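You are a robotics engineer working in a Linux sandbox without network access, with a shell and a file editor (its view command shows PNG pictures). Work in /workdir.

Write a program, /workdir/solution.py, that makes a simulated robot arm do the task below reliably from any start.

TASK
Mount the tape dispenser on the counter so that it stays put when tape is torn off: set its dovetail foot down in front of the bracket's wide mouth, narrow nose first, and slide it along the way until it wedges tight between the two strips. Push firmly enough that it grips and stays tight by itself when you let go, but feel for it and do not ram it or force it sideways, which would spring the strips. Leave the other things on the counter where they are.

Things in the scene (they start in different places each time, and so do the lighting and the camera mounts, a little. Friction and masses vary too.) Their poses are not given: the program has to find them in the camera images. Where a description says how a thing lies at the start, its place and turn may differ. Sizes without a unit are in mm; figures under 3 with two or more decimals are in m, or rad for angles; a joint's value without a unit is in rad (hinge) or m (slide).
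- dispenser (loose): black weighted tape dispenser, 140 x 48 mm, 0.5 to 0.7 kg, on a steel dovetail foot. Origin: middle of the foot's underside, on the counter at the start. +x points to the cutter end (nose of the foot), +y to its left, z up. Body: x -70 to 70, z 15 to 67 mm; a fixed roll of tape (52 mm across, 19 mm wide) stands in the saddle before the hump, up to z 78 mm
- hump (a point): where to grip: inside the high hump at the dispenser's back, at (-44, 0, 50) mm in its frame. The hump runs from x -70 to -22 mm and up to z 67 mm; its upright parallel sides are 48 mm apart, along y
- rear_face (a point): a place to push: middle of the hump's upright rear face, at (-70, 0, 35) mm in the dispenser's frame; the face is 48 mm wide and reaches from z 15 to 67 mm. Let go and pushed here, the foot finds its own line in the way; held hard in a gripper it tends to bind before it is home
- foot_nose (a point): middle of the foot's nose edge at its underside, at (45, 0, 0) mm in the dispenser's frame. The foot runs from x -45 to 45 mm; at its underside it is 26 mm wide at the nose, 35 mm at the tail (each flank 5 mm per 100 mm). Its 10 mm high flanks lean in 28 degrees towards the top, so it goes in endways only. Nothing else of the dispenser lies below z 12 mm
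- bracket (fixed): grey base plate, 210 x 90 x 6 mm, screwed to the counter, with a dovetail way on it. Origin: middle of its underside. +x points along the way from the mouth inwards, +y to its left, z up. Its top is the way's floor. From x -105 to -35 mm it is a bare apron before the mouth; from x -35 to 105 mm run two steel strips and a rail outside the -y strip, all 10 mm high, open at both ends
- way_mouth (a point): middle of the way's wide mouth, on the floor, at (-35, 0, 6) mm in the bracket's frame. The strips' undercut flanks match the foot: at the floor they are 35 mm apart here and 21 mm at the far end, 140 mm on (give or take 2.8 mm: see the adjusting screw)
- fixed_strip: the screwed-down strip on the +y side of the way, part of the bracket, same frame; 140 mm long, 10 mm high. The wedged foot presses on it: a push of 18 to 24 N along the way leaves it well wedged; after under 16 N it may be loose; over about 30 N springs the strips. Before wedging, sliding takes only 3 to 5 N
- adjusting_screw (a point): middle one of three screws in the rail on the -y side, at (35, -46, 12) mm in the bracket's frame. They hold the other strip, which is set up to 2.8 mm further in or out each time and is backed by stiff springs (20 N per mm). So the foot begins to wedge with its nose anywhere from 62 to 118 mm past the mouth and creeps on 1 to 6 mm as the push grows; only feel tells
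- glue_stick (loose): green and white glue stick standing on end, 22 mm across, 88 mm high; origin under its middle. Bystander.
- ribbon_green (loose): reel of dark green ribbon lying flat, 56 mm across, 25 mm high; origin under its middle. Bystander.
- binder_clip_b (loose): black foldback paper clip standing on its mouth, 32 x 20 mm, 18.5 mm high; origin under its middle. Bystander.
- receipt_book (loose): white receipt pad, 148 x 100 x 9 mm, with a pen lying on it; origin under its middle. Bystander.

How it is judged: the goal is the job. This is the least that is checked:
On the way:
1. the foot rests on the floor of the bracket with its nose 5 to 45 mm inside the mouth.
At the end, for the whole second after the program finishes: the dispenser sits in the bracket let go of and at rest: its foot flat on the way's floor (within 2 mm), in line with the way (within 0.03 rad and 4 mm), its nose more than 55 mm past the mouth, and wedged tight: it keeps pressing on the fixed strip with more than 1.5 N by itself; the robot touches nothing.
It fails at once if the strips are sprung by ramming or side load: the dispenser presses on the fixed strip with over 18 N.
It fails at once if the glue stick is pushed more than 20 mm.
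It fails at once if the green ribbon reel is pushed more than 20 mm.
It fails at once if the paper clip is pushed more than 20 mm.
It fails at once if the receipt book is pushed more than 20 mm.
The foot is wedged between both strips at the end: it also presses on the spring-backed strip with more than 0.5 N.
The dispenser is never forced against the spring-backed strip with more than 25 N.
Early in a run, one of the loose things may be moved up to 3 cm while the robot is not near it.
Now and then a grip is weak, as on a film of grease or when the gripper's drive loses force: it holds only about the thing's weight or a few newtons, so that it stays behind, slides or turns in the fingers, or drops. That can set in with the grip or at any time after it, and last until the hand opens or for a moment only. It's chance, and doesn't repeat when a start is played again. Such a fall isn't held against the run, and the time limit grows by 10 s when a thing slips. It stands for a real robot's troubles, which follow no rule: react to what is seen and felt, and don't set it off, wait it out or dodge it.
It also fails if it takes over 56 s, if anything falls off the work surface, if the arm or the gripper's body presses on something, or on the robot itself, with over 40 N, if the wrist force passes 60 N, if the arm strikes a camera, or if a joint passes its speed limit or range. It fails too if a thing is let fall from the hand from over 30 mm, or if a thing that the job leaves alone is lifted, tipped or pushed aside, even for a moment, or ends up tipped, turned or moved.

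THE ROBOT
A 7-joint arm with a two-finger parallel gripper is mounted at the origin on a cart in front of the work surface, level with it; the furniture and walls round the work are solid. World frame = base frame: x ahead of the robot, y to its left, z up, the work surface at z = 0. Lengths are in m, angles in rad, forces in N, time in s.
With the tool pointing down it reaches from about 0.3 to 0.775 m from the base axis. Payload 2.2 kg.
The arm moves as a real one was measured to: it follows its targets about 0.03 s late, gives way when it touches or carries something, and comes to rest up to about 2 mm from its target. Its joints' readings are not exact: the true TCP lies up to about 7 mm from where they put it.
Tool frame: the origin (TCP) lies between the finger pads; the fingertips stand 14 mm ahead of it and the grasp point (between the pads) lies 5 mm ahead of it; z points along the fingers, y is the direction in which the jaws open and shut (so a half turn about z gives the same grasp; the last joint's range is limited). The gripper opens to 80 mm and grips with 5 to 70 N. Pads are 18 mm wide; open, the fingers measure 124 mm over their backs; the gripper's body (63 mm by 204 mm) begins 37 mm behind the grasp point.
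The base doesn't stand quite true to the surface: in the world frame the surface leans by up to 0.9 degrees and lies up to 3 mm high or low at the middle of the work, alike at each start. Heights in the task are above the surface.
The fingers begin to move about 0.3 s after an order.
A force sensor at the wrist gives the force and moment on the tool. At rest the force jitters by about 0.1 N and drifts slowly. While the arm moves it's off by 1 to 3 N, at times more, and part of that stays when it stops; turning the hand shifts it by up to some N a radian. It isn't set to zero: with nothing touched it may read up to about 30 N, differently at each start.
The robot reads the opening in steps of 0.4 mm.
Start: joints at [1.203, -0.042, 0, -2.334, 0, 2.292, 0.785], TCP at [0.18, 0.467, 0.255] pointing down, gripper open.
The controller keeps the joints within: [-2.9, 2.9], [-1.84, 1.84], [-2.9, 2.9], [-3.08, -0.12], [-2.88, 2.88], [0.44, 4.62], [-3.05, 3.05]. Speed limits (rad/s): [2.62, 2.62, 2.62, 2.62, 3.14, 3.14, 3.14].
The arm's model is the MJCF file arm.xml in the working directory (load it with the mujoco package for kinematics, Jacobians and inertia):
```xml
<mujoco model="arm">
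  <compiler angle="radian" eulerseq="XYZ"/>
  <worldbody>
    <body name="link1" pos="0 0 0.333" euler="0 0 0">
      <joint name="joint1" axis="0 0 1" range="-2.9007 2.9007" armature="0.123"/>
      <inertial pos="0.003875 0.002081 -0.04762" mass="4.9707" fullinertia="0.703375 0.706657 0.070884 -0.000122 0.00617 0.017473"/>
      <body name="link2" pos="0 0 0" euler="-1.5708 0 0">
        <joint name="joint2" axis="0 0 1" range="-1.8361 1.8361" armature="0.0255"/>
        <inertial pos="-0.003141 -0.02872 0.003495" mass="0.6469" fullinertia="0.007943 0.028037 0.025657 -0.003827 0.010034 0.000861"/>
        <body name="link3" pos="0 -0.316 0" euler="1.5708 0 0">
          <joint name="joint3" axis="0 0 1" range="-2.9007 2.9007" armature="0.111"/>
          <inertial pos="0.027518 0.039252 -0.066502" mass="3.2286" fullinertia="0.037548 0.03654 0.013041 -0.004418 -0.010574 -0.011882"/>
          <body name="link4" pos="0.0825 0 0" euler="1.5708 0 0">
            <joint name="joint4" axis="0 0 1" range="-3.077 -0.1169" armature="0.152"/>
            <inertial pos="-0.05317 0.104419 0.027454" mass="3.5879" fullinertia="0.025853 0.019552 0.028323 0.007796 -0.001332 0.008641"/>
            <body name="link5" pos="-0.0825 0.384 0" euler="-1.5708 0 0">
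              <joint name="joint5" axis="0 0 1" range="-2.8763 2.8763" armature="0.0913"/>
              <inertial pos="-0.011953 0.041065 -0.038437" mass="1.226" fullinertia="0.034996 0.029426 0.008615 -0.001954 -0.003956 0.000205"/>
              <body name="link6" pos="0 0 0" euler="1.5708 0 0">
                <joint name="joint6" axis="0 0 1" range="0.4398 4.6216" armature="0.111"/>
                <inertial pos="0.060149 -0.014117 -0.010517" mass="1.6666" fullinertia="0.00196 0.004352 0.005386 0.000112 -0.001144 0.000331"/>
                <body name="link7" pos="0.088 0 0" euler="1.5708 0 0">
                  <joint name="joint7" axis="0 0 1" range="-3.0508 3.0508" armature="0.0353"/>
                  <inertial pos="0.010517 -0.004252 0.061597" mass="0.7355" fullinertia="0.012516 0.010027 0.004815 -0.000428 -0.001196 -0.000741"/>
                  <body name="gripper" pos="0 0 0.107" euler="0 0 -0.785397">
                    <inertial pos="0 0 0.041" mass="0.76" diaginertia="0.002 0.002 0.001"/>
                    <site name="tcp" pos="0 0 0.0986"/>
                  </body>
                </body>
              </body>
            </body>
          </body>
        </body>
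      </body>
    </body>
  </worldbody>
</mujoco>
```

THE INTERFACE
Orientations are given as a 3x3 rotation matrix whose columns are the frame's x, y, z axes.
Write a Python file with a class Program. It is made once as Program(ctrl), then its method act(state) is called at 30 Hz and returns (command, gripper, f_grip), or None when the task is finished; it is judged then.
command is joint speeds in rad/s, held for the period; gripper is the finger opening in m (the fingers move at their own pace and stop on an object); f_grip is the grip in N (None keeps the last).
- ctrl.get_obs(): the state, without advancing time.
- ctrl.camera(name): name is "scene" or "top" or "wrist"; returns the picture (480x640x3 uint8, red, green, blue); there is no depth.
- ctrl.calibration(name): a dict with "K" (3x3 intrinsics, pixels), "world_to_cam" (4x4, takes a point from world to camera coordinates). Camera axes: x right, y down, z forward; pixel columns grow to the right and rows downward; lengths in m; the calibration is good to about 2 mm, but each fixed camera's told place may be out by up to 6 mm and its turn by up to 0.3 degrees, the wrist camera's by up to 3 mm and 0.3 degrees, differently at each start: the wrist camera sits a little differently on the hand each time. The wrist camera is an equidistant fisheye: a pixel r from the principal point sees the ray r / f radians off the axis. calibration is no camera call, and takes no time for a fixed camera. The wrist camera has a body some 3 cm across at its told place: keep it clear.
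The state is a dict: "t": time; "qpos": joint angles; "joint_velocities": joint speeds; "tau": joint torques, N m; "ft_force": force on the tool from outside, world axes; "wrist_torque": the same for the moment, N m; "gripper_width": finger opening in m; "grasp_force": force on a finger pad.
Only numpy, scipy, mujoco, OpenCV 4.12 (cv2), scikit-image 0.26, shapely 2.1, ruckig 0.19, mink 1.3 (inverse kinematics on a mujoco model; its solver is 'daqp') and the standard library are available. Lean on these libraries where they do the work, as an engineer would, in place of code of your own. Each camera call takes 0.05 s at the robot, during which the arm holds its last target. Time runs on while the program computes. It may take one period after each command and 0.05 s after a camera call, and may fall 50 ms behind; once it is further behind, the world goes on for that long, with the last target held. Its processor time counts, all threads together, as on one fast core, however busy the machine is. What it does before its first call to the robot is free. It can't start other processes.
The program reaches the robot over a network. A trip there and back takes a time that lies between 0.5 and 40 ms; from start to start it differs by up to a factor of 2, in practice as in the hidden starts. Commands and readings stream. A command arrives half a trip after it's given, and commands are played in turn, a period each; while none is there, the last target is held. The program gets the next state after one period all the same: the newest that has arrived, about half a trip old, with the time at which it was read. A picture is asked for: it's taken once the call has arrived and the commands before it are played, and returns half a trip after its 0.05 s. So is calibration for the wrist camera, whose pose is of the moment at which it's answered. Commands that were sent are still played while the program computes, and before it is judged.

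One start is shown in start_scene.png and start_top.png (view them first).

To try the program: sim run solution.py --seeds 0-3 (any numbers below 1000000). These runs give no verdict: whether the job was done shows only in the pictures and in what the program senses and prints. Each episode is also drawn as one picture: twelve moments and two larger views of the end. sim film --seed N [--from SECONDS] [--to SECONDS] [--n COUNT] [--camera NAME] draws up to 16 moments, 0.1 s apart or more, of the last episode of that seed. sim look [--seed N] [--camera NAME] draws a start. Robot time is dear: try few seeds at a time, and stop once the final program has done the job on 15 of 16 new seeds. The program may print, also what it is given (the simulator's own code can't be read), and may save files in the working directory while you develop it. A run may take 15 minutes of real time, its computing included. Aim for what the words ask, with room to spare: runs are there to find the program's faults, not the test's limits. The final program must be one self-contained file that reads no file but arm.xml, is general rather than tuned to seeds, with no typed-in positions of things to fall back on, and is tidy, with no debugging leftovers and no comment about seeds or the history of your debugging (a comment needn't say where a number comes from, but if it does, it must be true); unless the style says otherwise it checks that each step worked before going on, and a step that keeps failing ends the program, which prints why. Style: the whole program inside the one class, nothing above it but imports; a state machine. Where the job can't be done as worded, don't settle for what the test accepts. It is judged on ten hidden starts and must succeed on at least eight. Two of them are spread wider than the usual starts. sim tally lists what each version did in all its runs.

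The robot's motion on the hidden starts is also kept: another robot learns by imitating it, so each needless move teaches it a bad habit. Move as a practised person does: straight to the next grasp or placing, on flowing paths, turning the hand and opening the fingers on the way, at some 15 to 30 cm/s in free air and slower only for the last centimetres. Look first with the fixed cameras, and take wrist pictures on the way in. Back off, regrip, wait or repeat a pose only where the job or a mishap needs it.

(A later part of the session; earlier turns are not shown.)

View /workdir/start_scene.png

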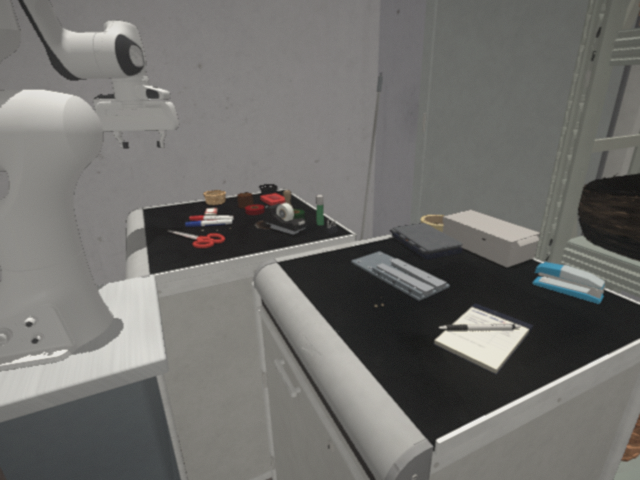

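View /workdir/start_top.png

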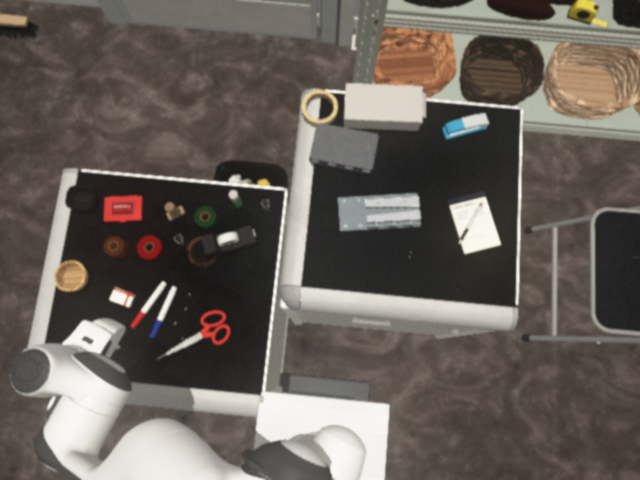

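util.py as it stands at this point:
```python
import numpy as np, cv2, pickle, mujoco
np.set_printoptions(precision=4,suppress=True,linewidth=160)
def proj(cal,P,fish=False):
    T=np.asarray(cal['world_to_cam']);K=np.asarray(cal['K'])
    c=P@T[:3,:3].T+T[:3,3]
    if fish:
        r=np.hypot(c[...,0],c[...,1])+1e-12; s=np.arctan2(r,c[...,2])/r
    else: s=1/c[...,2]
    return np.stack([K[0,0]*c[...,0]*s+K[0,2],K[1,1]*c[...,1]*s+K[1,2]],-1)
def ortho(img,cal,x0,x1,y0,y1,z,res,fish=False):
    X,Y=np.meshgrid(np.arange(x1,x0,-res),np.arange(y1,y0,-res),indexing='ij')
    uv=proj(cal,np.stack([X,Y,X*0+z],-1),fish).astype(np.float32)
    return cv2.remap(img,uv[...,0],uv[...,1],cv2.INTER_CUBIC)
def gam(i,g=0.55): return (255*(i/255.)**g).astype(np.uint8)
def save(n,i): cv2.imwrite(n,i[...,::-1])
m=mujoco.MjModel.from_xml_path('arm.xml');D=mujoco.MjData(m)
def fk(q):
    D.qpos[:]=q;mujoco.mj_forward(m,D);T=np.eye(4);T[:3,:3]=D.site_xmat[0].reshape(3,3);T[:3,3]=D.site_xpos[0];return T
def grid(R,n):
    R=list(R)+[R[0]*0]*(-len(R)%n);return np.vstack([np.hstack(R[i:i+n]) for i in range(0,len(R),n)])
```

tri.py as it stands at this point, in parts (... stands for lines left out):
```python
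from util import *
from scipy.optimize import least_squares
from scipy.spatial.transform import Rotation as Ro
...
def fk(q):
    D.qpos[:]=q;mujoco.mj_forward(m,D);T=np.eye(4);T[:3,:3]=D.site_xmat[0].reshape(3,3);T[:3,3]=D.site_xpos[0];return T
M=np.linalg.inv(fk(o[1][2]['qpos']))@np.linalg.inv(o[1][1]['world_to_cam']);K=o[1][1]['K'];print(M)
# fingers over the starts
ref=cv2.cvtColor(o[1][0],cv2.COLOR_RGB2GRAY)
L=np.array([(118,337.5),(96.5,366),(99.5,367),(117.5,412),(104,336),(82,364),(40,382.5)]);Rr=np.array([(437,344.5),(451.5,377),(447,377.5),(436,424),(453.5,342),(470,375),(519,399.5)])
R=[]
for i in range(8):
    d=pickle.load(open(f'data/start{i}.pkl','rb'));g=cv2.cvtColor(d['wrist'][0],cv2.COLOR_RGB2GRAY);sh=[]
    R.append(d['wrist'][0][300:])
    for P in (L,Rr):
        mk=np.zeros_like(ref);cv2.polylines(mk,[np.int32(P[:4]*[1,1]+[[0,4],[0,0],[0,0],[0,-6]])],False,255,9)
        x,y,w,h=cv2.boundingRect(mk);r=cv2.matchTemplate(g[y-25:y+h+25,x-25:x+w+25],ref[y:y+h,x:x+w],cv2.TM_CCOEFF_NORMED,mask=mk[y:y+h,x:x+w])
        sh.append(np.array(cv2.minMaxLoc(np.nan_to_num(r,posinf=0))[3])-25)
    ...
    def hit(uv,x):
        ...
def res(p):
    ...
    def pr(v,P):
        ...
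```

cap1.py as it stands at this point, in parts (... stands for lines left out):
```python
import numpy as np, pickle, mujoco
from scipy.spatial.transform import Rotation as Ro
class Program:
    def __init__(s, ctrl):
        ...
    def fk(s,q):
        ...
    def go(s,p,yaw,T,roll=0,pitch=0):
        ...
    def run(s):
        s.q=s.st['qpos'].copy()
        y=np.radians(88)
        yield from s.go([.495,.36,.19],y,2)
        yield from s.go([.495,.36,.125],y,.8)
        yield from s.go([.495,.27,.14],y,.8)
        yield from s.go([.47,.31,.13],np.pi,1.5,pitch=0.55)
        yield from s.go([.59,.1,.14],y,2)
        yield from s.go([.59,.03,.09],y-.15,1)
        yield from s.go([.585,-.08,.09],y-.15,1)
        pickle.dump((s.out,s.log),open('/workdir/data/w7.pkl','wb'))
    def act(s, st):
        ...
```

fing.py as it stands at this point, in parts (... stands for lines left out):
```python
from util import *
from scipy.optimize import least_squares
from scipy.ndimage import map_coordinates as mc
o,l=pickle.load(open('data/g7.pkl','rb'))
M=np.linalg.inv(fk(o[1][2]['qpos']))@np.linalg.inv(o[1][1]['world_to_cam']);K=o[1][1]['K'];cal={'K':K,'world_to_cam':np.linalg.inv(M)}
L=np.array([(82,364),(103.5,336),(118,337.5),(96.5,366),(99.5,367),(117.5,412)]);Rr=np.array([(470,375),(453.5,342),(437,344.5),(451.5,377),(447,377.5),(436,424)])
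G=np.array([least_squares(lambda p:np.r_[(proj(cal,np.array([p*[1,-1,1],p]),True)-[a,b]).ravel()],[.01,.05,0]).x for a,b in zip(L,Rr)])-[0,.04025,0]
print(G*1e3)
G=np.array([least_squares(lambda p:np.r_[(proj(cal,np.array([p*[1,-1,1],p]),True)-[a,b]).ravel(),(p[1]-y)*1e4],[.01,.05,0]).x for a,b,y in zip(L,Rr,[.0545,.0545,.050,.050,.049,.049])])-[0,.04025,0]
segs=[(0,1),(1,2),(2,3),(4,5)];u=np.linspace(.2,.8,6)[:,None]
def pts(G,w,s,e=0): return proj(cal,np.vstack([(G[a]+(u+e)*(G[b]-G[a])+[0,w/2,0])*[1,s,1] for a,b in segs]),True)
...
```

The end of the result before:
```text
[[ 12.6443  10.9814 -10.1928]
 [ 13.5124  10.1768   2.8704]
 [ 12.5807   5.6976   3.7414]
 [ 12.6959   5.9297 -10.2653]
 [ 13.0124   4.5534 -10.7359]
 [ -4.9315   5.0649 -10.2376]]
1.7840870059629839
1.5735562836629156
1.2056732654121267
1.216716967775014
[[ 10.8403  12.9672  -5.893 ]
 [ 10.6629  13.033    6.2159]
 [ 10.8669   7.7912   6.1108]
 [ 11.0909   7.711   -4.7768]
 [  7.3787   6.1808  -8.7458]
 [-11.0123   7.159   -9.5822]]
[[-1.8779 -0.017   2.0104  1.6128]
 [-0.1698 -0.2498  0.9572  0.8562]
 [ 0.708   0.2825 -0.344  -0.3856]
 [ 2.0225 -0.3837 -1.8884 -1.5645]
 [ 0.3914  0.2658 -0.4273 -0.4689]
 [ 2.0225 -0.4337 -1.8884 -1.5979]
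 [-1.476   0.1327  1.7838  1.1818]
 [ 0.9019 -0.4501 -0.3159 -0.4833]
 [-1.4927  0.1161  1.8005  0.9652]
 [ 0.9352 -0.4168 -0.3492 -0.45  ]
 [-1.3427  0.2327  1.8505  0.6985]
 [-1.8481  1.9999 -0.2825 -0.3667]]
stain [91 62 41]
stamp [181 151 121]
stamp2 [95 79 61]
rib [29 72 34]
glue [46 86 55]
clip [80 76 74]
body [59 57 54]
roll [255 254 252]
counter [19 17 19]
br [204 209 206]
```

```bash
cd /workdir; cat > solution.py <<'E'
import itertools
from collections import Counter, deque
from types import SimpleNamespace

import cv2
import mink
import mujoco
import numpy as np
import ruckig
from scipy.interpolate import BSpline
from scipy.spatial.transform import Rotation


class Program:
    """Mounts the tape dispenser in its dovetail bracket.

    survey -> approach -> grasp -> carry -> set_down -> enter -> get_behind -> push -> withdraw
    After a mishap: let_go -> search -> grasp again (or get_behind, if the foot is in the way).

    Each state is a generator that yields once per control period and returns the next state.
    A pose is (x, y, z, yaw, pitch, roll). The hand's pose is that of its grasp point, with x
    forward (away from the wrist camera) and z up, like the dispenser that it holds.
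    """

    DT = 1 / 30
    JOINT_SPEEDS = (2.62, 2.62, 2.62, 2.62, 3.14, 3.14, 3.14)
    TCP_IN_HAND = np.array([[-1, 0, 0, 0], [0, 1, 0, 0], [0, 0, -1, 0.005], [0, 0, 0, 1.0]])
    # Edges of the left finger's light part, in the hand's frame, with the jaws shut.
    FINGER_CORNERS = np.array([[-10.8, 13.0, 10.9], [-10.7, 13.0, -1.2], [-10.9, 7.8, -1.1],
                               [-11.1, 7.7, 9.8], [-7.4, 6.2, 13.7], [11.0, 7.2, 14.6]]) / 1000
    FINGER_EDGES = np.array([[0, 1], [1, 2], [2, 3], [4, 5]])

    # Dispenser, in its own frame.
    HALF_BODY = np.array([0.070, 0.024])
    NOSE = 0.045
    ROLL_CENTRE, ROLL_RADIUS, ROLL_WIDTH = np.array([0.004, 0, 0.052]), 0.026, 0.019
    CUTTER = np.array([[0.069, -0.0105, 0.032], [0.072, 0.0105, 0.039]])
    HUMP = np.array([[-0.064, -0.024, 0.015], [-0.028, 0.024, 0.067]])
    GRIP = np.array([-0.040, 0, 0.052])

    # Bracket, in its own frame.
    PLATE = np.array([[-0.105, -0.045, 0], [0.105, 0.045, 0.006]])
    MOUTH, FLOOR = -0.035, 0.006

    # Depths are those of the foot's nose past the mouth.
    SET_DEPTH, RELEASE_DEPTH, WEDGE_DEPTHS = -0.012, 0.030, (0.056, 0.132)
    HOVER, LOW_LIFT, HIGH_LIFT = 0.075, 0.024, 0.115
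    PUSH_PITCH, PUSH_HEIGHT, TIP_REACH = -0.2, 0.040, 0.011
    OPEN, AJAR, SHUT = 0.080, 0.064, 0.003
    FIRM_GRIP, SOFT_GRIP, PUSH_FORCE = 68.0, 20.0, 21.0
    MAX_TRIES = 5

    def __init__(self, ctrl):
        cv2.setNumThreads(1)
        model = mujoco.MjModel.from_xml_path("arm.xml")
        self.commanded, self.measured = mink.Configuration(model), mink.Configuration(model)
        self.reach = mink.FrameTask("tcp", "site", position_cost=1.0, orientation_cost=0.5)
        self.posture = mink.PostureTask(model, cost=[1e-4, 1e-4, 3e-3, 1e-4, 1e-4, 1e-4, 1e-4])
        speeds = {f"joint{i + 1}": 0.7 * v for i, v in enumerate(self.JOINT_SPEEDS)}
        self.limits = [mink.ConfigurationLimit(model, min_distance_from_limits=0.04),
                       mink.VelocityLimit(model, speeds)]

        self.ctrl = ctrl
        self.obs = ctrl.get_obs()
        self.commanded.update(np.array(self.obs["qpos"]))
        self.posture.set_target_from_configuration(self.commanded)
        self.target = self.hand()
        self.opening, self.grip_force = self.OPEN, self.FIRM_GRIP
        self.wrenches = deque(maxlen=8)
        self.tare = np.zeros(6)
        self.cameras = {name: ctrl.calibration(name) for name in ("top", "wrist")}
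        self.hand_to_cam = self.cameras["wrist"]["world_to_cam"] @ self.frame(self.target)

        self.dispenser = self.bracket = self.bystanders = None
        self.counter_height = self.pushed = 0.0
        self.visits = Counter()
        self.running = self.survey()

    def act(self, state):
        self.obs = state
        self.wrenches.append(np.r_[state["ft_force"], state["wrist_torque"]])
        while self.running is not None:
            try:
                next(self.running)
                return self.joint_command(), self.opening, self.grip_force
            except StopIteration as ended:
                self.running = self.begin(ended.value)
        return None

    def begin(self, state):
        if state is None:
            return None
        self.visits[state.__name__] += 1
        if self.visits[state.__name__] > self.MAX_TRIES:
            return self.report(f"giving up: step '{state.__name__}' was tried too often")
        return state()

    def report(self, message, next_state=None):
        print(f"{self.obs['t']:.1f} s: {message}")
        return next_state

    # ------------------------------------------------------------------ states

    def survey(self):
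        """Find everything from above, and the wrist camera's true place from the fingers."""
        view = self.picture("top")
        self.bracket, self.dispenser = self.find_bracket(view), self.find_dispenser(view)
        if self.bracket is None or self.dispenser is None:
            yield
            return self.report("cannot see both the bracket and the dispenser", self.survey)
        self.bystanders = self.find_bystanders(view)
        self.calibrate_wrist(self.picture("wrist"))
        return self.approach

    def approach(self):
        """Fly to just above the hump and take a close look at the dispenser."""
        hover = self.raised(self.level(self.grip_pose()), self.HOVER)
        over = self.raised(hover, 0.5 * max(self.target[2] - hover[2], 0))
        yield from self.glide([over, hover], 0.30)
        yield from self.settle()
        seen = self.locate_dispenser(self.picture("wrist"), 0.06, 0.35, tilt=0.01)
        if seen is None:
            return self.report("the dispenser is not where it was", self.search)
        self.dispenser = seen
        if not self.visits["grasp"]:
            self.counter_height = seen[2]
        if self.in_way(seen):
            return self.get_behind
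        turned = abs(self.wrap(seen[3] - hover[3])) > 0.6
        return self.approach if turned else self.grasp

    def grasp(self):
        goal = self.grip_pose()
        yield from self.glide([self.raised(goal, 0.055), self.raised(goal, 0.025), goal], 0.15,
                              stop=self.bump_guard())
        if np.linalg.norm(self.target[:3] - goal[:3]) > 0.002:
            return self.report("the fingers met something above the hump", self.search)
        self.opening, self.grip_force = 0.0, self.FIRM_GRIP
        yield from self.wait(0.3)
        self.zero_sensor()
        yield from self.wait(1.0, lambda: self.obs["grasp_force"] > 0.8 * self.FIRM_GRIP)
        if not self.holding():
            return self.report("the fingers did not close on the hump", self.let_go)
        return self.carry

    def carry(self):
        """Bring the foot over the apron, a little to the right so that its left corner shows."""
        self.bracket[2] = self.counter_height
        goal = self.way_pose(self.SET_DEPTH, -0.016, self.LOW_LIFT)
        start_height, symptoms = self.target[2], deque(maxlen=6)

        def slipping():
            force = self.wrench(2)
            lifted = self.hand()[2] > min(start_height + 0.012, goal[2] - 0.012)
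            symptoms.append(lifted and force[2] > -2.5)
            return not self.holding() or sum(symptoms) == 6 or np.hypot(*force[:2]) > 8

        if (yield from self.glide(self.plan_carry(goal), 0.25, stop=slipping)):
            return self.report("the dispenser slipped on the way", self.let_go)
        yield from self.settle()
        if not self.holding() or self.wrench(4)[2] > -2.5:
            return self.report("the dispenser no longer hangs in the hand", self.let_go)
        return self.set_down

    def set_down(self):
        """Line up on the apron's corner and lower the foot until it lies flat."""
        view = self.picture("wrist")
        seen = self.locate_apron(view)
        if seen is None:
            self.report("cannot see the apron's corner")
            yield from self.glide([self.shifted(self.target, [0.004, -0.02, 0.01])], 0.15)
            yield from self.settle()
            return self.set_down
        self.bracket = seen
        path = [self.way_pose(self.SET_DEPTH, 0, height) for height in (0.018, 0.008)]
        yield from self.glide(path, 0.10, stop=lambda: self.wrench(1)[2] > 0)
        landed = yield from self.lower(0.025)
        if not landed or not self.holding():
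            return self.report("the foot did not land on the apron", self.let_go)
        # The touch tells the floor's height, which fixes the corner along its line of sight.
        self.bracket[2] = self.hand()[2] - self.GRIP[2] - self.FLOOR
        seen = self.locate_apron(view)
        if seen is None or abs(seen[2] - self.counter_height) > 0.014:
            return self.report("the dispenser has shifted in the fingers", self.let_go)
        self.bracket = seen
        return self.enter

    def enter(self):
        """Slide the nose into the mouth in a soft grip; if it meets a strip's end, step aside."""
        for side in (0, 0.004, -0.004, 0.008, -0.008):
            if side:
                yield from self.glide([self.shifted(self.target, [-0.008, 0, 0]),
                                       self.way_pose(self.SET_DEPTH / 2, side, 0)], 0.05)
            depth = yield from self.slide_in(side)
            if not self.holding():
                return self.report("the fingers slid off the hump", self.let_go)
            if depth > 0.015:
                self.dispenser = self.shifted(self.hand(), -self.GRIP)
                return self.get_behind
            self.report("the nose caught at the mouth")
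        return self.let_go

    def get_behind(self):
        """Let go, draw back past the hump and shut the fingers behind the rear face."""
        depth, side = self.depth_and_side(self.dispenser)
        goal = self.push_pose(depth - 0.012, side)
        if self.holding():
            self.opening = self.AJAR
            if not (yield from self.wait(1.5, lambda: self.obs["gripper_width"] > 0.053)):
                return self.report("the fingers did not open", self.get_behind)
            path = [goal]
        else:
            path = [self.raised(goal, 0.085), self.raised(goal, 0.045), goal]
        bumped = self.bump_guard()

        def shut_when_clear():
            if np.linalg.norm(self.target[:3] - goal[:3]) < 0.030:
                self.opening, self.grip_force = self.SHUT, self.SOFT_GRIP
            return bumped()

        if (yield from self.glide(path, 0.15, stop=shut_when_clear)):
            return self.report("the fingers met something behind the hump", self.let_go)
        yield from self.wait(0.3)
        if not (yield from self.wait(1.0, lambda: self.obs["gripper_width"] < 0.030)):
            return self.report("the fingers are not clear of the hump", self.let_go)
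        return self.push

    def push(self):
        """Push along the way, ever slower as the force grows, until the foot is wedged."""
        self.zero_sensor()
        heading = self.frame(self.bracket)[:3, :3]
        speed, firm = 0.0, 0
        for _ in range(round(10 / self.DT)):
            force = self.wrench(2)[:3] @ heading
            lacking = self.PUSH_FORCE + force[0]
            behind = [self.HALF_BODY[0] + self.TIP_REACH, 0, -self.PUSH_HEIGHT]
            self.dispenser = self.shifted(self.level(self.hand()), behind)
            depth, _ = self.depth_and_side(self.dispenser)
            firm = firm + 1 if lacking < 0.6 else 0
            jammed = depth < 0.045 and lacking < 7
            if firm >= 5 or jammed or depth > self.WEDGE_DEPTHS[1]:
                break
            speed = min(speed + 0.3 * self.DT, 0.0026 * lacking, 0.05)
            self.target[:3] += heading @ [speed, self.give(force[1], 1.5), 0] * self.DT
            yield
        self.pushed = -self.wrench(5)[:3] @ heading[:, 0]
        if firm < 5 or depth < self.WEDGE_DEPTHS[0]:
            yield from self.glide([self.backed_off(0.02)], 0.08)
            return self.report(f"not wedged: {self.pushed:.0f} N at {depth * 1000:.0f} mm",
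                               self.search)
        return self.withdraw

    def withdraw(self):
        back = self.backed_off(0.03)
        yield from self.glide([back, self.raised(back, 0.04)], 0.15)
        depth, _ = self.depth_and_side(self.dispenser)
        return self.report(f"wedged with {self.pushed:.1f} N, nose {depth * 1000:.0f} mm in")

    def let_go(self):
        """After a mishap: stand the dispenser down if it is still in the fingers, and open."""
        if self.holding():
            yield from self.lower(self.target[2] - self.counter_height - self.GRIP[2] + 0.012)
        self.dispenser = self.shifted(self.level(self.hand()), -self.GRIP)
        self.dispenser[2] = self.counter_height
        self.opening = self.OPEN
        yield from self.wait(1.5, lambda: self.obs["gripper_width"] > 0.070)
        return self.search

    def search(self):
        """Rise, higher at each attempt, until the wrist camera finds the dispenser."""
        self.opening = self.OPEN
        for height in (0.15, 0.22, 0.30):
            above = self.level(self.target)
            above[2] = max(above[2], self.counter_height + height)
            yield from self.glide([above], 0.2)
            yield from self.wait(1.0, lambda: self.obs["gripper_width"] > 0.070)
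            yield from self.settle()
            seen = self.locate_dispenser(self.picture("wrist"), 0.7 * height, 1.0, tilt=0.1)
            if seen is not None:
                self.dispenser = seen
                return self.approach
        return self.report("giving up: no upright dispenser in sight")

    # ------------------------------------------------------------------ motion and touch

    def joint_command(self):
        self.reach.set_target(mink.SE3.from_matrix(self.frame(self.target) @ self.TCP_IN_HAND))
        speeds = mink.solve_ik(self.commanded, [self.reach, self.posture], self.DT, "daqp",
                               damping=1e-6, limits=self.limits)
        self.commanded.integrate_inplace(speeds, self.DT)
        return speeds

    def curve(self, waypoints, count):
        """Poses on a smooth curve from the present target, past the waypoints, to the last."""
        points = np.array([self.target, *waypoints])
        mid_range = self.commanded.q[0] - 0.75 * np.pi
        points[:, 3] = mid_range + self.wrap(points[:, 3] - mid_range)
        degree = min(2, len(points) - 1)
        knots = np.pad(np.linspace(0, 1, len(points) - degree + 1), degree, "edge")
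        return BSpline(knots, points, degree)(np.linspace(0, 1, count))

    def glide(self, waypoints, speed, stop=lambda: False):
        """Follow a curve; brakes and returns True if stop() says so."""
        poses = self.curve(waypoints, 300)
        steps = np.linalg.norm(np.diff(poses, axis=0) * [1, 1, 1, 0.2, 0.15, 0.15], axis=1)
        arc = np.r_[0, np.cumsum(steps + 1e-9)]
        timer = ruckig.Ruckig(1, self.DT)
        now, then = ruckig.InputParameter(1), ruckig.OutputParameter(1)
        now.target_position, now.max_velocity = [arc[-1]], [speed]
        now.max_acceleration, now.max_jerk = [0.7], [4.0]
        stopped, result = False, ruckig.Result.Working
        while result == ruckig.Result.Working:
            if not stopped and stop():
                stopped = True
                now.control_interface = ruckig.ControlInterface.Velocity
                now.max_acceleration, now.max_jerk = [3.0], [80.0]
            result = timer.update(now, then)
            then.pass_to_input(now)
            self.target = np.array([np.interp(then.new_position[0], arc, c) for c in poses.T])
            yield
        return stopped

    def plan_carry(self, goal):
        """A low path that bends round the bystanders, or one over them if there is no room."""
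        start = self.target
        across = np.r_[start[1] - goal[1], goal[0] - start[0], 0, 0, 0, 0]
        across /= np.linalg.norm(across) + 1e-9
        lifted = self.raised(start, self.LOW_LIFT)
        options = []
        for bend, share in itertools.product(np.linspace(-0.12, 0.12, 9), (0.35, 0.65)):
            via = self.level(lifted) + bend * across
            via[:3] += share * (goal - lifted)[:3]
            via[3] += share * self.wrap(goal[3] - start[3])
            onward = lifted.copy()
            onward[:2] += 0.2 * (via - lifted)[:2]
            path = [lifted, onward, via, goal]
            poses = self.curve(path, 25)
            gaps = self.gaps(poses, self.HALF_BODY, self.bystanders).min(axis=1, initial=1.0)
            if gaps.min() > min(0.03, gaps[0] - 0.004):
                length = np.linalg.norm(np.diff(poses[:, :2], axis=0), axis=1).sum()
                options.append((length + 5 * max(min(0.06, gaps[0]) - gaps.min(), 0), path))
        if options:
            return min(options, key=lambda option: option[0])[1]
        top, end = self.raised(start, self.HIGH_LIFT), goal.copy()
        end[2] = top[2]
        return [top, self.raised(top, 0.02), self.raised(end, 0.02), end, goal]

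    def lower(self, reach):
        """Go down until the surface pushes back; the grip softens to let the foot lie flat."""
        lowest = self.target[2] - reach
        while self.target[2] > lowest and self.holding():
            support = self.wrench(1)[2]
            if support > -2:
                self.grip_force = self.SOFT_GRIP
            if support > 2:
                return True
            speed = 0.08 if self.target[2] > lowest + 0.04 else 0.025
            self.target[2] -= (speed if support < -2 else 0.012) * self.DT
            yield
        return False

    def slide_in(self, side):
        """Slide the held foot along the way, giving way sideways. Returns the depth reached."""
        heading = self.frame(self.bracket)[:3, :3]
        speed = 0.0
        for _ in range(round(4 / self.DT)):
            depth, off = self.depth_and_side(self.shifted(self.hand(), -self.GRIP))
            force = self.wrench(2)[:3] @ heading
            if depth > self.RELEASE_DEPTH - 0.003 or force[0] < -10 or not self.holding():
                break
            if depth > 0:
                side += self.give(force[1], 2.0) * self.DT
            cruise = 0.03 if depth < 0.004 else 0.05
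            speed = min(speed + 0.2 * self.DT, cruise, 5 * (self.RELEASE_DEPTH - depth))
            self.target[:3] += heading @ [speed, 3 * (side - off), self.give(force[2], 0.5)] * self.DT
            yield
        return depth

    def wait(self, seconds, until=lambda: False):
        for _ in range(round(seconds / self.DT)):
            if until():
                return True
            yield
        return False

    def settle(self):
        yield from self.wait(0.3, lambda: np.abs(self.obs["joint_velocities"]).max() < 0.04)

    def bump_guard(self):
        before = self.wrench(4)[:3]
        return lambda: np.linalg.norm(self.wrench(1)[:3] - before) > 12

    @staticmethod
    def give(force, dead_band):
        """The speed at which the hand yields to a force."""
        return np.clip(0.0012 * (force - np.clip(force, -dead_band, dead_band)), -0.01, 0.01)

    def wrench(self, samples):
        return np.mean(list(self.wrenches)[-samples:], axis=0) - self.tare

    def zero_sensor(self):
        self.tare = self.tare + self.wrench(4)

    def holding(self):
        return abs(self.obs["gripper_width"] - 2 * self.HALF_BODY[1]) < 0.004

    def hand(self, qpos=None):
        self.measured.update(np.array(self.obs["qpos"] if qpos is None else qpos))
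        tcp = self.measured.get_transform_frame_to_world("tcp", "site").as_matrix()
        hand = tcp @ np.linalg.inv(self.TCP_IN_HAND)
        return np.r_[hand[:3, 3], Rotation.from_matrix(hand[:3, :3]).as_euler("ZYX")]

    # ------------------------------------------------------------------ poses

    @staticmethod
    def frame(pose):
        matrix = np.eye(4)
        matrix[:3, :3], matrix[:3, 3] = Rotation.from_euler("ZYX", pose[3:]).as_matrix(), pose[:3]
        return matrix

    @staticmethod
    def apply(matrix, points):
        return np.asarray(points) @ matrix[:3, :3].T + matrix[:3, 3]

    @staticmethod
    def wrap(angle):
        return (angle + np.pi) % (2 * np.pi) - np.pi

    @staticmethod
    def raised(pose, height):
        return pose + [0, 0, height, 0, 0, 0]

    @staticmethod
    def level(pose):
        return np.r_[pose[:4], 0, 0]

    def shifted(self, pose, offset):
        return np.r_[self.apply(self.frame(pose), offset), pose[3:]]

    def grip_pose(self):
        pose = self.shifted(self.dispenser, self.GRIP)
        return np.r_[pose[:4], pose[4] if abs(pose[4]) > 0.06 else 0, 0]

    def way_pose(self, depth, side, height):
        """Where the hand holds the dispenser with its foot so placed in the way."""
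        foot = [self.MOUTH + depth - self.NOSE, side, self.FLOOR + height]
        return self.shifted(self.bracket, foot + self.GRIP)

    def push_pose(self, depth, side):
        """Where the fingertips touch the rear face of a dispenser so placed in the way."""
        along = self.MOUTH + depth - self.NOSE - self.HALF_BODY[0] - self.TIP_REACH
        pose = self.shifted(self.bracket, [along, side, self.FLOOR + self.PUSH_HEIGHT])
        return np.r_[pose[:4], self.PUSH_PITCH, 0]

    def backed_off(self, distance):
        return np.r_[self.shifted(self.level(self.target), [-distance, 0, 0])[:3], self.target[3:]]

    def depth_and_side(self, dispenser):
        x, y, _ = self.apply(np.linalg.inv(self.frame(self.bracket)), dispenser[:3])
        return x + self.NOSE - self.MOUTH, y

    def in_way(self, dispenser):
        depth, side = self.depth_and_side(dispenser)
        in_line = abs(side) < 0.008 and abs(self.wrap(dispenser[3] - self.bracket[3])) < 0.12
        return in_line and 0.008 < depth < self.WEDGE_DEPTHS[1]

    @staticmethod
    def gaps(poses, half_size, points):
        """Distances in plan from a rectangle at each pose (rows) to each point (columns)."""
        offsets = points @ [1, 1j] - (poses[:, :2] @ [1, 1j])[:, None]
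        local = offsets * np.exp(-1j * poses[:, 3:4])
        return np.hypot(np.maximum(abs(local.real) - half_size[0], 0),
                        np.maximum(abs(local.imag) - half_size[1], 0))

    # ------------------------------------------------------------------ finding things

    def find_bracket(self, view):
        size = self.PLATE[1, :2] - self.PLATE[0, :2]
        for pose in self.rectangles(view, self.workspace(self.FLOOR, 0.006), size, size + 0.04,
                                    np.arange(0, np.pi, 0.13)):
            pose[2] = 0
            pose, (found,) = self.fit(view, [self.corners(self.PLATE)], pose,
                                      [0.01, 0.01, 0, 0.1, 0, 0], (5, 3, 2))
            if found > 0.7:
                # The strips stripe one end of the plate; the apron is plain.
                patch = self.lattice((0.045, 0.095), (-0.034, 0.034), 0.012, 0.002)
                return max((pose, pose + [0, 0, 0, np.pi, 0, 0]), key=lambda p: np.abs(np.diff(
                    self.sample(view, self.apply(self.frame(p), patch)).mean(axis=1))).sum())
        return None

    def find_dispenser(self, view):
        flanks = self.lattice((-0.06, 0.06), (-0.019, 0.020), 0.045, 0.038)
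        blade = self.lattice((0.066, 0.077), (-0.006, 0.007), self.CUTTER[1, 2], 0.002)
        for pair in self.rolls(view, self.workspace(0.07, 0.004), np.arange(0, np.pi, 0.2)):
            pose, (found,) = self.fit(view, [self.roll()], pair[0],
                                      [0.01, 0.01, 0, 0.2, 0, 0], (3, 2, 2))
            body = np.median(self.sample(view, self.apply(self.frame(pose), flanks)))
            if found > 0.7 and body < 110:
                return max((pose, self.reversed(pose)), key=lambda p: self.sample(
                    view, self.apply(self.frame(p), blade)).mean(axis=0).max())
        return None

    def find_bystanders(self, view):
        """Points in plan on the small light or green things that stand on the dark counter."""
        step = 0.004
        plane = self.workspace(0.03, step)
        red, green, blue = cv2.split(self.sample(view, plane, view.colour).astype(np.float32))
        light = (np.minimum(red, blue) > 70).astype(np.uint8)
        _, labels, stats, _ = cv2.connectedComponentsWithStats(light)
        small = (stats[:, 2:4].max(axis=1) * step < 0.2) & (stats[:, cv2.CC_STAT_AREA] > 5)
        points = plane[small[labels] | (green > 1.3 * np.maximum(red, blue) + 8)][:, :2]
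        own = self.gaps(self.dispenser[None], self.HALF_BODY, points)[0]
        plate = self.gaps(self.bracket[None], self.PLATE[1], points)[0]
        return points[(own > 0.014) & (plate > 0.02)][::2]

    def calibrate_wrist(self, view):
        left = self.FINGER_CORNERS[self.FINGER_EDGES] + [0, self.obs["gripper_width"] / 2, 0]
        edges = np.concatenate([left, left[:, ::-1] * [1, -1, 1]])
        view.to_cam, view.blinds = self.hand_to_cam, []
        offset, (found,) = self.fit(view, [edges], np.zeros(6), [0.002] * 3 + [0] * 3,
                                    (14, 10, 5, 2))
        if found > 0.6:
            self.hand_to_cam = self.hand_to_cam @ self.frame(offset)

    def locate_dispenser(self, view, reach, turn, tilt):
        """The dispenser's pose in a wrist picture, near where it is thought to be."""
        x, y, z, yaw = self.dispenser[:4]
        span = reach + 0.05
        plane = self.lattice((x - span, x + span), (y - span, y + span), z + 0.07, 0.0025)
        parts = [self.roll(), self.corners(self.CUTTER)]
        spread = [0.02, 0.02, 0.004, 0.2, tilt, tilt / 2]
        for pair in self.rolls(view, plane, yaw + np.arange(-turn, turn + 0.01, 0.117)):
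            fits = []
            for guess in pair:
                pose, (roll, cutter) = self.fit(view, parts, guess, spread, (14, 9, 5, 2), self.HUMP)
                if roll > 0.7 and cutter > 0.5:
                    return pose
                fits.append((pose, roll))
            if fits[0][1] > 0.8:
                return fits[0][0]
        return None

    def locate_apron(self, view):
        """The bracket's pose from what shows of its plate beside the held dispenser."""
        held = np.array([[-0.032, -0.027, -0.040], [0.120, 0.027, 0.022]])
        view = SimpleNamespace(**{**vars(view), "blinds": view.blinds + [held]})
        rear = np.linspace([-0.105, -0.043, 0.003], [-0.105, 0.043, 0.003], 30)
        flank = np.linspace([-0.103, 0.045, 0.006], [-0.055, 0.045, 0.006], 17)
        shifts = self.lattice((-0.026, 0.027), (-0.026, 0.027), 0, 0.003).reshape(-1, 1, 3)
        to_world, score = self.frame(self.bracket), 1.0
        for edge, inward in ((rear, [0.003, 0, 0]), (flank, [0, -0.003, 0])):
            inner, outer = (self.apply(to_world, edge + shifts + sign * np.array(inward))
                            for sign in (1, -1))
            contrast = np.log((self.sample(view, inner) + 10) / (self.sample(view, outer) + 10))
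            shown = self.visible(view, outer)
            score = score * np.maximum(((np.clip(contrast, 0, 1) - 0.3) * shown).sum(axis=1), 0)
        guess = self.shifted(self.bracket, shifts[score.argmax(), 0])
        pose, (found,) = self.fit(view, [self.corners(self.PLATE)], guess,
                                  [0.005, 0.005, 0, 0.004, 0, 0], (9, 5, 2))
        return pose if found > 0.5 and score.max() > 3 else None

    def roll(self):
        angles = np.linspace(0, 2 * np.pi, 24, endpoint=False)
        rim = self.ROLL_CENTRE + self.ROLL_RADIUS * np.c_[np.cos(angles), 0 * angles, np.sin(angles)]
        return np.vstack([rim + [0, side * self.ROLL_WIDTH / 2, 0] for side in (-1, 1)])

    def rolls(self, view, plane, yaws):
        """For each likely roll of tape, the dispenser's pose either way round."""
        size = np.array([2 * self.ROLL_RADIUS, self.ROLL_WIDTH + 0.002])
        for pose in self.rectangles(view, plane, size, (0.09, 0.048), yaws):
            pose = self.shifted(pose, [-self.ROLL_CENTRE[0], 0, -0.07])
            yield pose, self.reversed(pose)

    def reversed(self, dispenser):
        return self.shifted(dispenser, [2 * self.ROLL_CENTRE[0], 0, 0]) + [0, 0, 0, np.pi, 0, 0]

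    # ------------------------------------------------------------------ image tools

    def picture(self, name):
        colour = self.ctrl.camera(name)
        view = SimpleNamespace(colour=colour, K=np.array(self.cameras[name]["K"]), blinds=[],
                               to_cam=np.array(self.cameras[name]["world_to_cam"]),
                               white=np.minimum.reduce(cv2.split(colour)).astype(np.float32),
                               fisheye=name == "wrist")
        if view.fisheye:
            # The picture is taken between the readings before and after the call.
            qpos = np.mean([self.obs["qpos"], self.ctrl.get_obs()["qpos"]], axis=0)
            view.to_hand = np.linalg.inv(self.frame(self.hand(qpos)))
            view.to_cam = self.hand_to_cam @ view.to_hand
            jaw = self.obs["gripper_width"] / 2
            view.blinds = [np.array([[-0.033, -0.102, 0.037], [0.033, 0.102, 0.10]]),
                           np.array([[-0.013, jaw - 0.001, -0.006], [0.013, jaw + 0.026, 0.04]]),
                           np.array([[-0.013, -jaw - 0.026, -0.006], [0.013, 0.001 - jaw, 0.04]])]
        return view

    def project(self, view, points):
        ray = self.apply(view.to_cam, points)
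        off_axis = np.hypot(ray[..., :1], ray[..., 1:2]) + 1e-12
        scale = np.arctan2(off_axis, ray[..., 2:]) / off_axis if view.fisheye else 1 / ray[..., 2:]
        return ray[..., :2] * scale * np.diag(view.K)[:2] + view.K[:2, 2]

    def sample(self, view, points, image=None):
        pixels = self.project(view, points).astype(np.float32)
        return cv2.remap(view.white if image is None else image, pixels, None, cv2.INTER_LINEAR)

    def visible(self, view, points):
        """Which world points are not behind the boxes that stand for the hand and its load."""
        shown = np.ones(points.shape[:-1], bool)
        eye = np.linalg.inv(self.hand_to_cam)[:3, 3]
        for box in view.blinds:
            shown &= ~self.behind(box, eye, self.apply(view.to_hand, points))
        return shown

    @staticmethod
    def behind(box, eye, points):
        first, last = 0.0, 1.0
        for axis in range(3):
            low, high = ((face - eye[axis]) / (points[..., axis] - eye[axis] + 1e-12)
                         for face in box[:, axis])
            first = np.maximum(first, np.minimum(low, high))
            last = np.minimum(last, np.maximum(low, high))
        return first < last

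    @staticmethod
    def corners(box):
        return np.array(list(itertools.product(*box.T)))

    @staticmethod
    def lattice(x_range, y_range, z, step):
        x, y = np.meshgrid(np.arange(*x_range, step), np.arange(*y_range, step))
        return np.dstack([x, y, np.full_like(x, z)])

    def workspace(self, z, step):
        return self.lattice((0.2, 0.85), (-0.6, 0.65), z, step)

    def rectangles(self, view, plane, size, surround, yaws):
        """Poses of the best light rectangles in dark surrounds on a lattice, best first."""
        image = np.sqrt(self.sample(view, plane))
        step = plane[0, 1, 0] - plane[0, 0, 0]
        half = int(np.hypot(*surround) / 2 / step) + 1
        rows, columns = np.mgrid[-half:half + 1, -half:half + 1]
        scores = []
        for yaw in yaws:
            local = (columns + 1j * rows) * np.exp(-1j * yaw)
            inner, outer = (np.clip(length / 2 / step + 0.5 - abs(local.real), 0, 1)
                            * np.clip(width / 2 / step + 0.5 - abs(local.imag), 0, 1)
                            for length, width in (size, surround))
            share, area = inner.sum() / outer.sum(), outer.sum()
            match = cv2.filter2D(image, -1, (inner - share * outer) / area)
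            variance = cv2.filter2D(image ** 2, -1, outer / area) - cv2.filter2D(image, -1, outer / area) ** 2
            scores.append(match / np.sqrt((np.abs(variance) + 1) * share * (1 - share)))
        scores = np.array(scores)
        best = scores.max(axis=0)
        for _ in range(4):
            _, correlation, _, (column, row) = cv2.minMaxLoc(best)
            if correlation < 0.45:
                return
            yield np.r_[plane[row, column], yaws[scores[:, row, column].argmax()], 0, 0]
            cv2.circle(best, (column, row), half // 2, 0, -1)

    def outline(self, view, part, to_world):
        """Points on a part's edges, and their outward normals in the picture.

        A part is a list of directed edges, or the corners of a light convex solid."""
        if part.ndim == 2:
            pixels = self.project(view, self.apply(to_world, part)).astype(np.float32)
            hull = cv2.convexHull(pixels, returnPoints=False)[:, 0]
            part = part[np.c_[hull, np.roll(hull, -1)]]
        spans = part[:, 1] - part[:, 0]
        counts = np.maximum(np.linalg.norm(spans, axis=1) // 0.002, 1).astype(int)
        shares = np.concatenate([(np.arange(n) + 0.5) / n for n in counts])
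        spans = np.repeat(spans, counts, axis=0)
        points = np.repeat(part[:, 0], counts, axis=0) + shares[:, None] * spans
        ends = self.project(view, self.apply(to_world, [points, points + 0.01 * spans]))
        normals = (ends[1] - ends[0])[:, ::-1] * [1, -1]
        return points, normals / (np.linalg.norm(normals, axis=1, keepdims=True) + 1e-12)

    @staticmethod
    def edge_offsets(view, pixels, normals, radius):
        """How far along each normal the picture falls from light to dark, and whether it does."""
        steps = np.arange(-radius - 1, radius + 1.01, 0.25)
        lines = (pixels[:, None] + steps[:, None] * normals[:, None]).astype(np.float32)
        profile = cv2.remap(view.white, lines, None, cv2.INTER_CUBIC, borderMode=cv2.BORDER_REPLICATE)
        profile = np.maximum(profile, 0) + 15
        ratio, fall = profile[:, :-8] / profile[:, 8:], profile[:, :-8] - profile[:, 8:]
        # The ratio tells outlines from shadows; the difference places an edge without bias.
        best = (ratio if radius > 3 else fall).argmax(axis=1)
        return steps[4:-4][best], ratio[np.arange(len(best)), best] > 1.2

    def fit(self, view, parts, guess, spread, radii, own_box=None):
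        """Pull the parts' outlines onto the picture's edges, within the guess's likely spread.

        Returns the pose and, for each part, the share of its outline that lies on an edge."""
        pose, free = guess.copy(), np.flatnonzero(spread)
        prior = np.diag(np.array(spread)[free] ** -2.0)
        for radius in radii:
            to_world = self.frame(pose)
            outlines = [self.outline(view, part, to_world) for part in parts]
            owner = np.repeat(np.arange(len(parts)), [len(points) for points, _ in outlines])
            points, normals = (np.vstack(column) for column in zip(*outlines))
            shown = self.visible(view, self.apply(to_world, points))
            if own_box is not None:
                shown &= ~self.behind(own_box, np.linalg.inv(view.to_cam @ to_world)[:3, 3], points)
            if shown.sum() < 6:
                return pose, [0.0] * len(parts)
            points, normals, owner = points[shown], normals[shown], owner[shown]
            pixels = self.project(view, self.apply(to_world, points))
            offsets, sharp = self.edge_offsets(view, pixels, normals, radius)
            nudged = [self.apply(self.frame(pose + 1e-5 * np.eye(6)[i]), points) for i in free]
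            slopes = ((self.project(view, nudged) - pixels) * normals).sum(axis=2) / 1e-5
            misses = offsets
            for scale in radius * np.array([1, 0.5, 0.3, 0.3]):
                weighted = slopes * sharp / (1 + (misses / scale) ** 2)
                change = np.linalg.solve(weighted @ slopes.T + prior,
                                         weighted @ offsets + prior @ (guess - pose)[free])
                misses = offsets - change @ slopes
            pose[free] += change
        on_edge = sharp & (np.abs(misses) < 1.5)
        return pose, [on_edge[owner == i].sum() / max((owner == i).sum(), 1) for i in range(len(parts))]
E
cat > off.py <<'E'
from util import *
import time, importlib, solution
class Fake:
    def __init__(s,d): s.d=d; s.st=d['st']; s.img={n:d[n][0] for n in ('top','wrist')}
    def get_obs(s): return s.st
    def calibration(s,n): return s.d[n][1]
    def camera(s,n): return s.img[n]
class P(solution.Program):
    fits=[]
    def fit(s,view,parts,guess,spread,radii,own_box=None):
        r=super().fit(view,parts,guess,spread,radii,own_box); s.last=(view,parts,r,guess,own_box); s.fits.append(r); return r
    def draw(s,size=(200,200),k=2):
        view,parts,r,g,ob=s.last; T=s.frame(r[0])
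        p=np.vstack([s.outline(view,a,T)[0] for a in parts]); v=s.visible(view,s.apply(T,p))
        if ob is not None: v&=~s.behind(ob,np.linalg.inv(view.to_cam@T)[:3,3],p)
        uv=s.project(view,s.apply(T,p)); c=uv[v].mean(0) if v.any() else uv.mean(0); o=np.round(c-np.array(size)/2)
        im=cv2.warpAffine(gam(view.colour,.65),np.array([[k,0,-o[0]*k],[0,k,-o[1]*k]]),(size[0]*k,size[1]*k),flags=cv2.INTER_CUBIC)
        for a,b in zip(uv,v): cv2.circle(im,tuple(int(x) for x in np.round((a-o)*k)),1,(255,0,0) if b else (0,90,255),-1)
        return im
def load(i): return pickle.load(open(f'data/start{i}.pkl','rb'))
E
cat > t1.py <<'E'
from off import *
R=[]
for i in range(8):
    p=P(Fake(load(i)));t=time.process_time();v=p.picture('top')
    p.bracket=p.find_bracket(v);t1=time.process_time();R.append(p.draw((100,75),4));fb=p.last[2][1]
    t2=time.process_time();p.dispenser=p.find_dispenser(v);t3=time.process_time();R.append(p.draw((100,75),4));fd=p.last[2][1]
    b=p.find_bystanders(v);p.calibrate_wrist(p.picture('wrist'))
    print(i,p.bracket[[0,1,3]],np.array(fb),p.dispenser[[0,1,3]],np.array(fd),len(b),p.last[2][0][:3]*1e3,np.array(p.last[2][1]),round(t1-t,2),round(t3-t2,2))
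R.append(p.draw((400,300),1))
o=pickle.load(open('data/w7.pkl','rb'))[0][:3]+pickle.load(open('data/g7.pkl','rb'))[0]
for j in (0,1,2,4):
    p.ctrl.img['wrist']=o[j][0];p.obs=p.ctrl.st=o[j][2];t=time.process_time();r=p.locate_dispenser(p.picture('wrist'),.06,.35,.01);print(r,p.last[2],time.process_time()-t);R.append(p.draw((200,150),2))
j=9;p.bracket[2]=.007;p.ctrl.img['wrist']=o[j][0];p.obs=p.ctrl.st=o[j][2];t=time.process_time();print(p.locate_apron(p.picture('wrist')),p.last[2],time.process_time()-t);R.append(p.draw((200,150),2))
save('m.png',grid(R,4))
E
OMP_NUM_THREADS=1 OPENBLAS_NUM_THREADS=1 python3 t1.py
```

View /workdir/m.png

```text
0 [ 0.6119 -0.1093  4.3698] [0.9801] [0.4644 0.2605 4.0986] [1.] 1366 [ 2.2014 -3.523   0.0185] [0.25] 0.12 0.11
1 [ 0.5462 -0.0591  5.0298] [0.9934] [0.4319 0.2036 4.8147] [0.9778] 1432 [ 1.5658  3.4441 -5.8037] [0.1818] 0.12 0.12
2 [ 0.5612 -0.0754  4.4249] [0.9934] [0.4381 0.253  4.3254] [1.] 1260 [-3.3222  1.6942  0.8789] [0.1364] 0.13 0.13
3 [ 0.5074 -0.1629  4.7755] [0.9768] [0.4312 0.2721 5.0136] [0.9556] 1266 [ 6.9751 -0.9037 -6.3558] [0.2727] 0.12 0.14
4 [ 0.6077 -0.104   4.4118] [0.9636] [0.4581 0.2904 4.8201] [0.9111] 2077 [ 0.4196 -4.451   0.0021] [0.2045] 0.14 0.14
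5 [ 0.6258 -0.1381  4.5579] [0.957] [0.4467 0.2683 4.4123] [0.9778] 1541 [ 5.1451 -0.3846 -1.3511] [0.2727] 0.13 0.13
6 [ 0.6132 -0.1173  4.6375] [0.9172] [0.4383 0.1955 4.9278] [0.8] 2183 [ 0.6293 -3.6178  0.0044] [0.2045] 0.12 0.12
7 [ 0.592  -0.0694  4.5228] [0.9702] [0.4926 0.3189 4.6521] [0.9444] 1288 [ 0.5181  4.5618 -4.5641] [0.1818] 0.13 0.11
[ 0.4901  0.3133  0.0004  4.6812 -0.0096  0.0006] (array([ 0.4901,  0.3133,  0.0004,  4.6812, -0.0096,  0.0006]), [np.float64(0.9142857142857143), np.float64(1.0)]) 0.022936574000000043
[ 0.4906  0.3209  0.0043  4.6263 -0.0002  0.0024] (array([ 0.4894,  0.3075,  0.0093,  7.7764, -0.0005, -0.0015]), [np.float64(0.9166666666666666), np.float64(0.0)]) 0.025185545999999892
[ 0.4916  0.3192  0.0081  4.6719 -0.0012  0.0037] (array([ 0.4916,  0.3192,  0.0081,  4.6719, -0.0012,  0.0037]), [np.float64(0.9333333333333333), np.float64(1.0)]) 0.021786636000000303
[ 0.4909  0.3207  0.0052  4.6413 -0.0002  0.003 ] (array([ 0.49  ,  0.3084,  0.0086,  7.7917, -0.0003, -0.0015]), [np.float64(0.9642857142857143), np.float64(0.0)]) 0.025050647999999676
[ 0.5925 -0.0706  0.007   4.5224  0.      0.    ] (array([ 0.5925, -0.0706,  0.007 ,  4.5224,  0.    ,  0.    ]), [np.float64(1.0)]) 0.007264037000000112
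```

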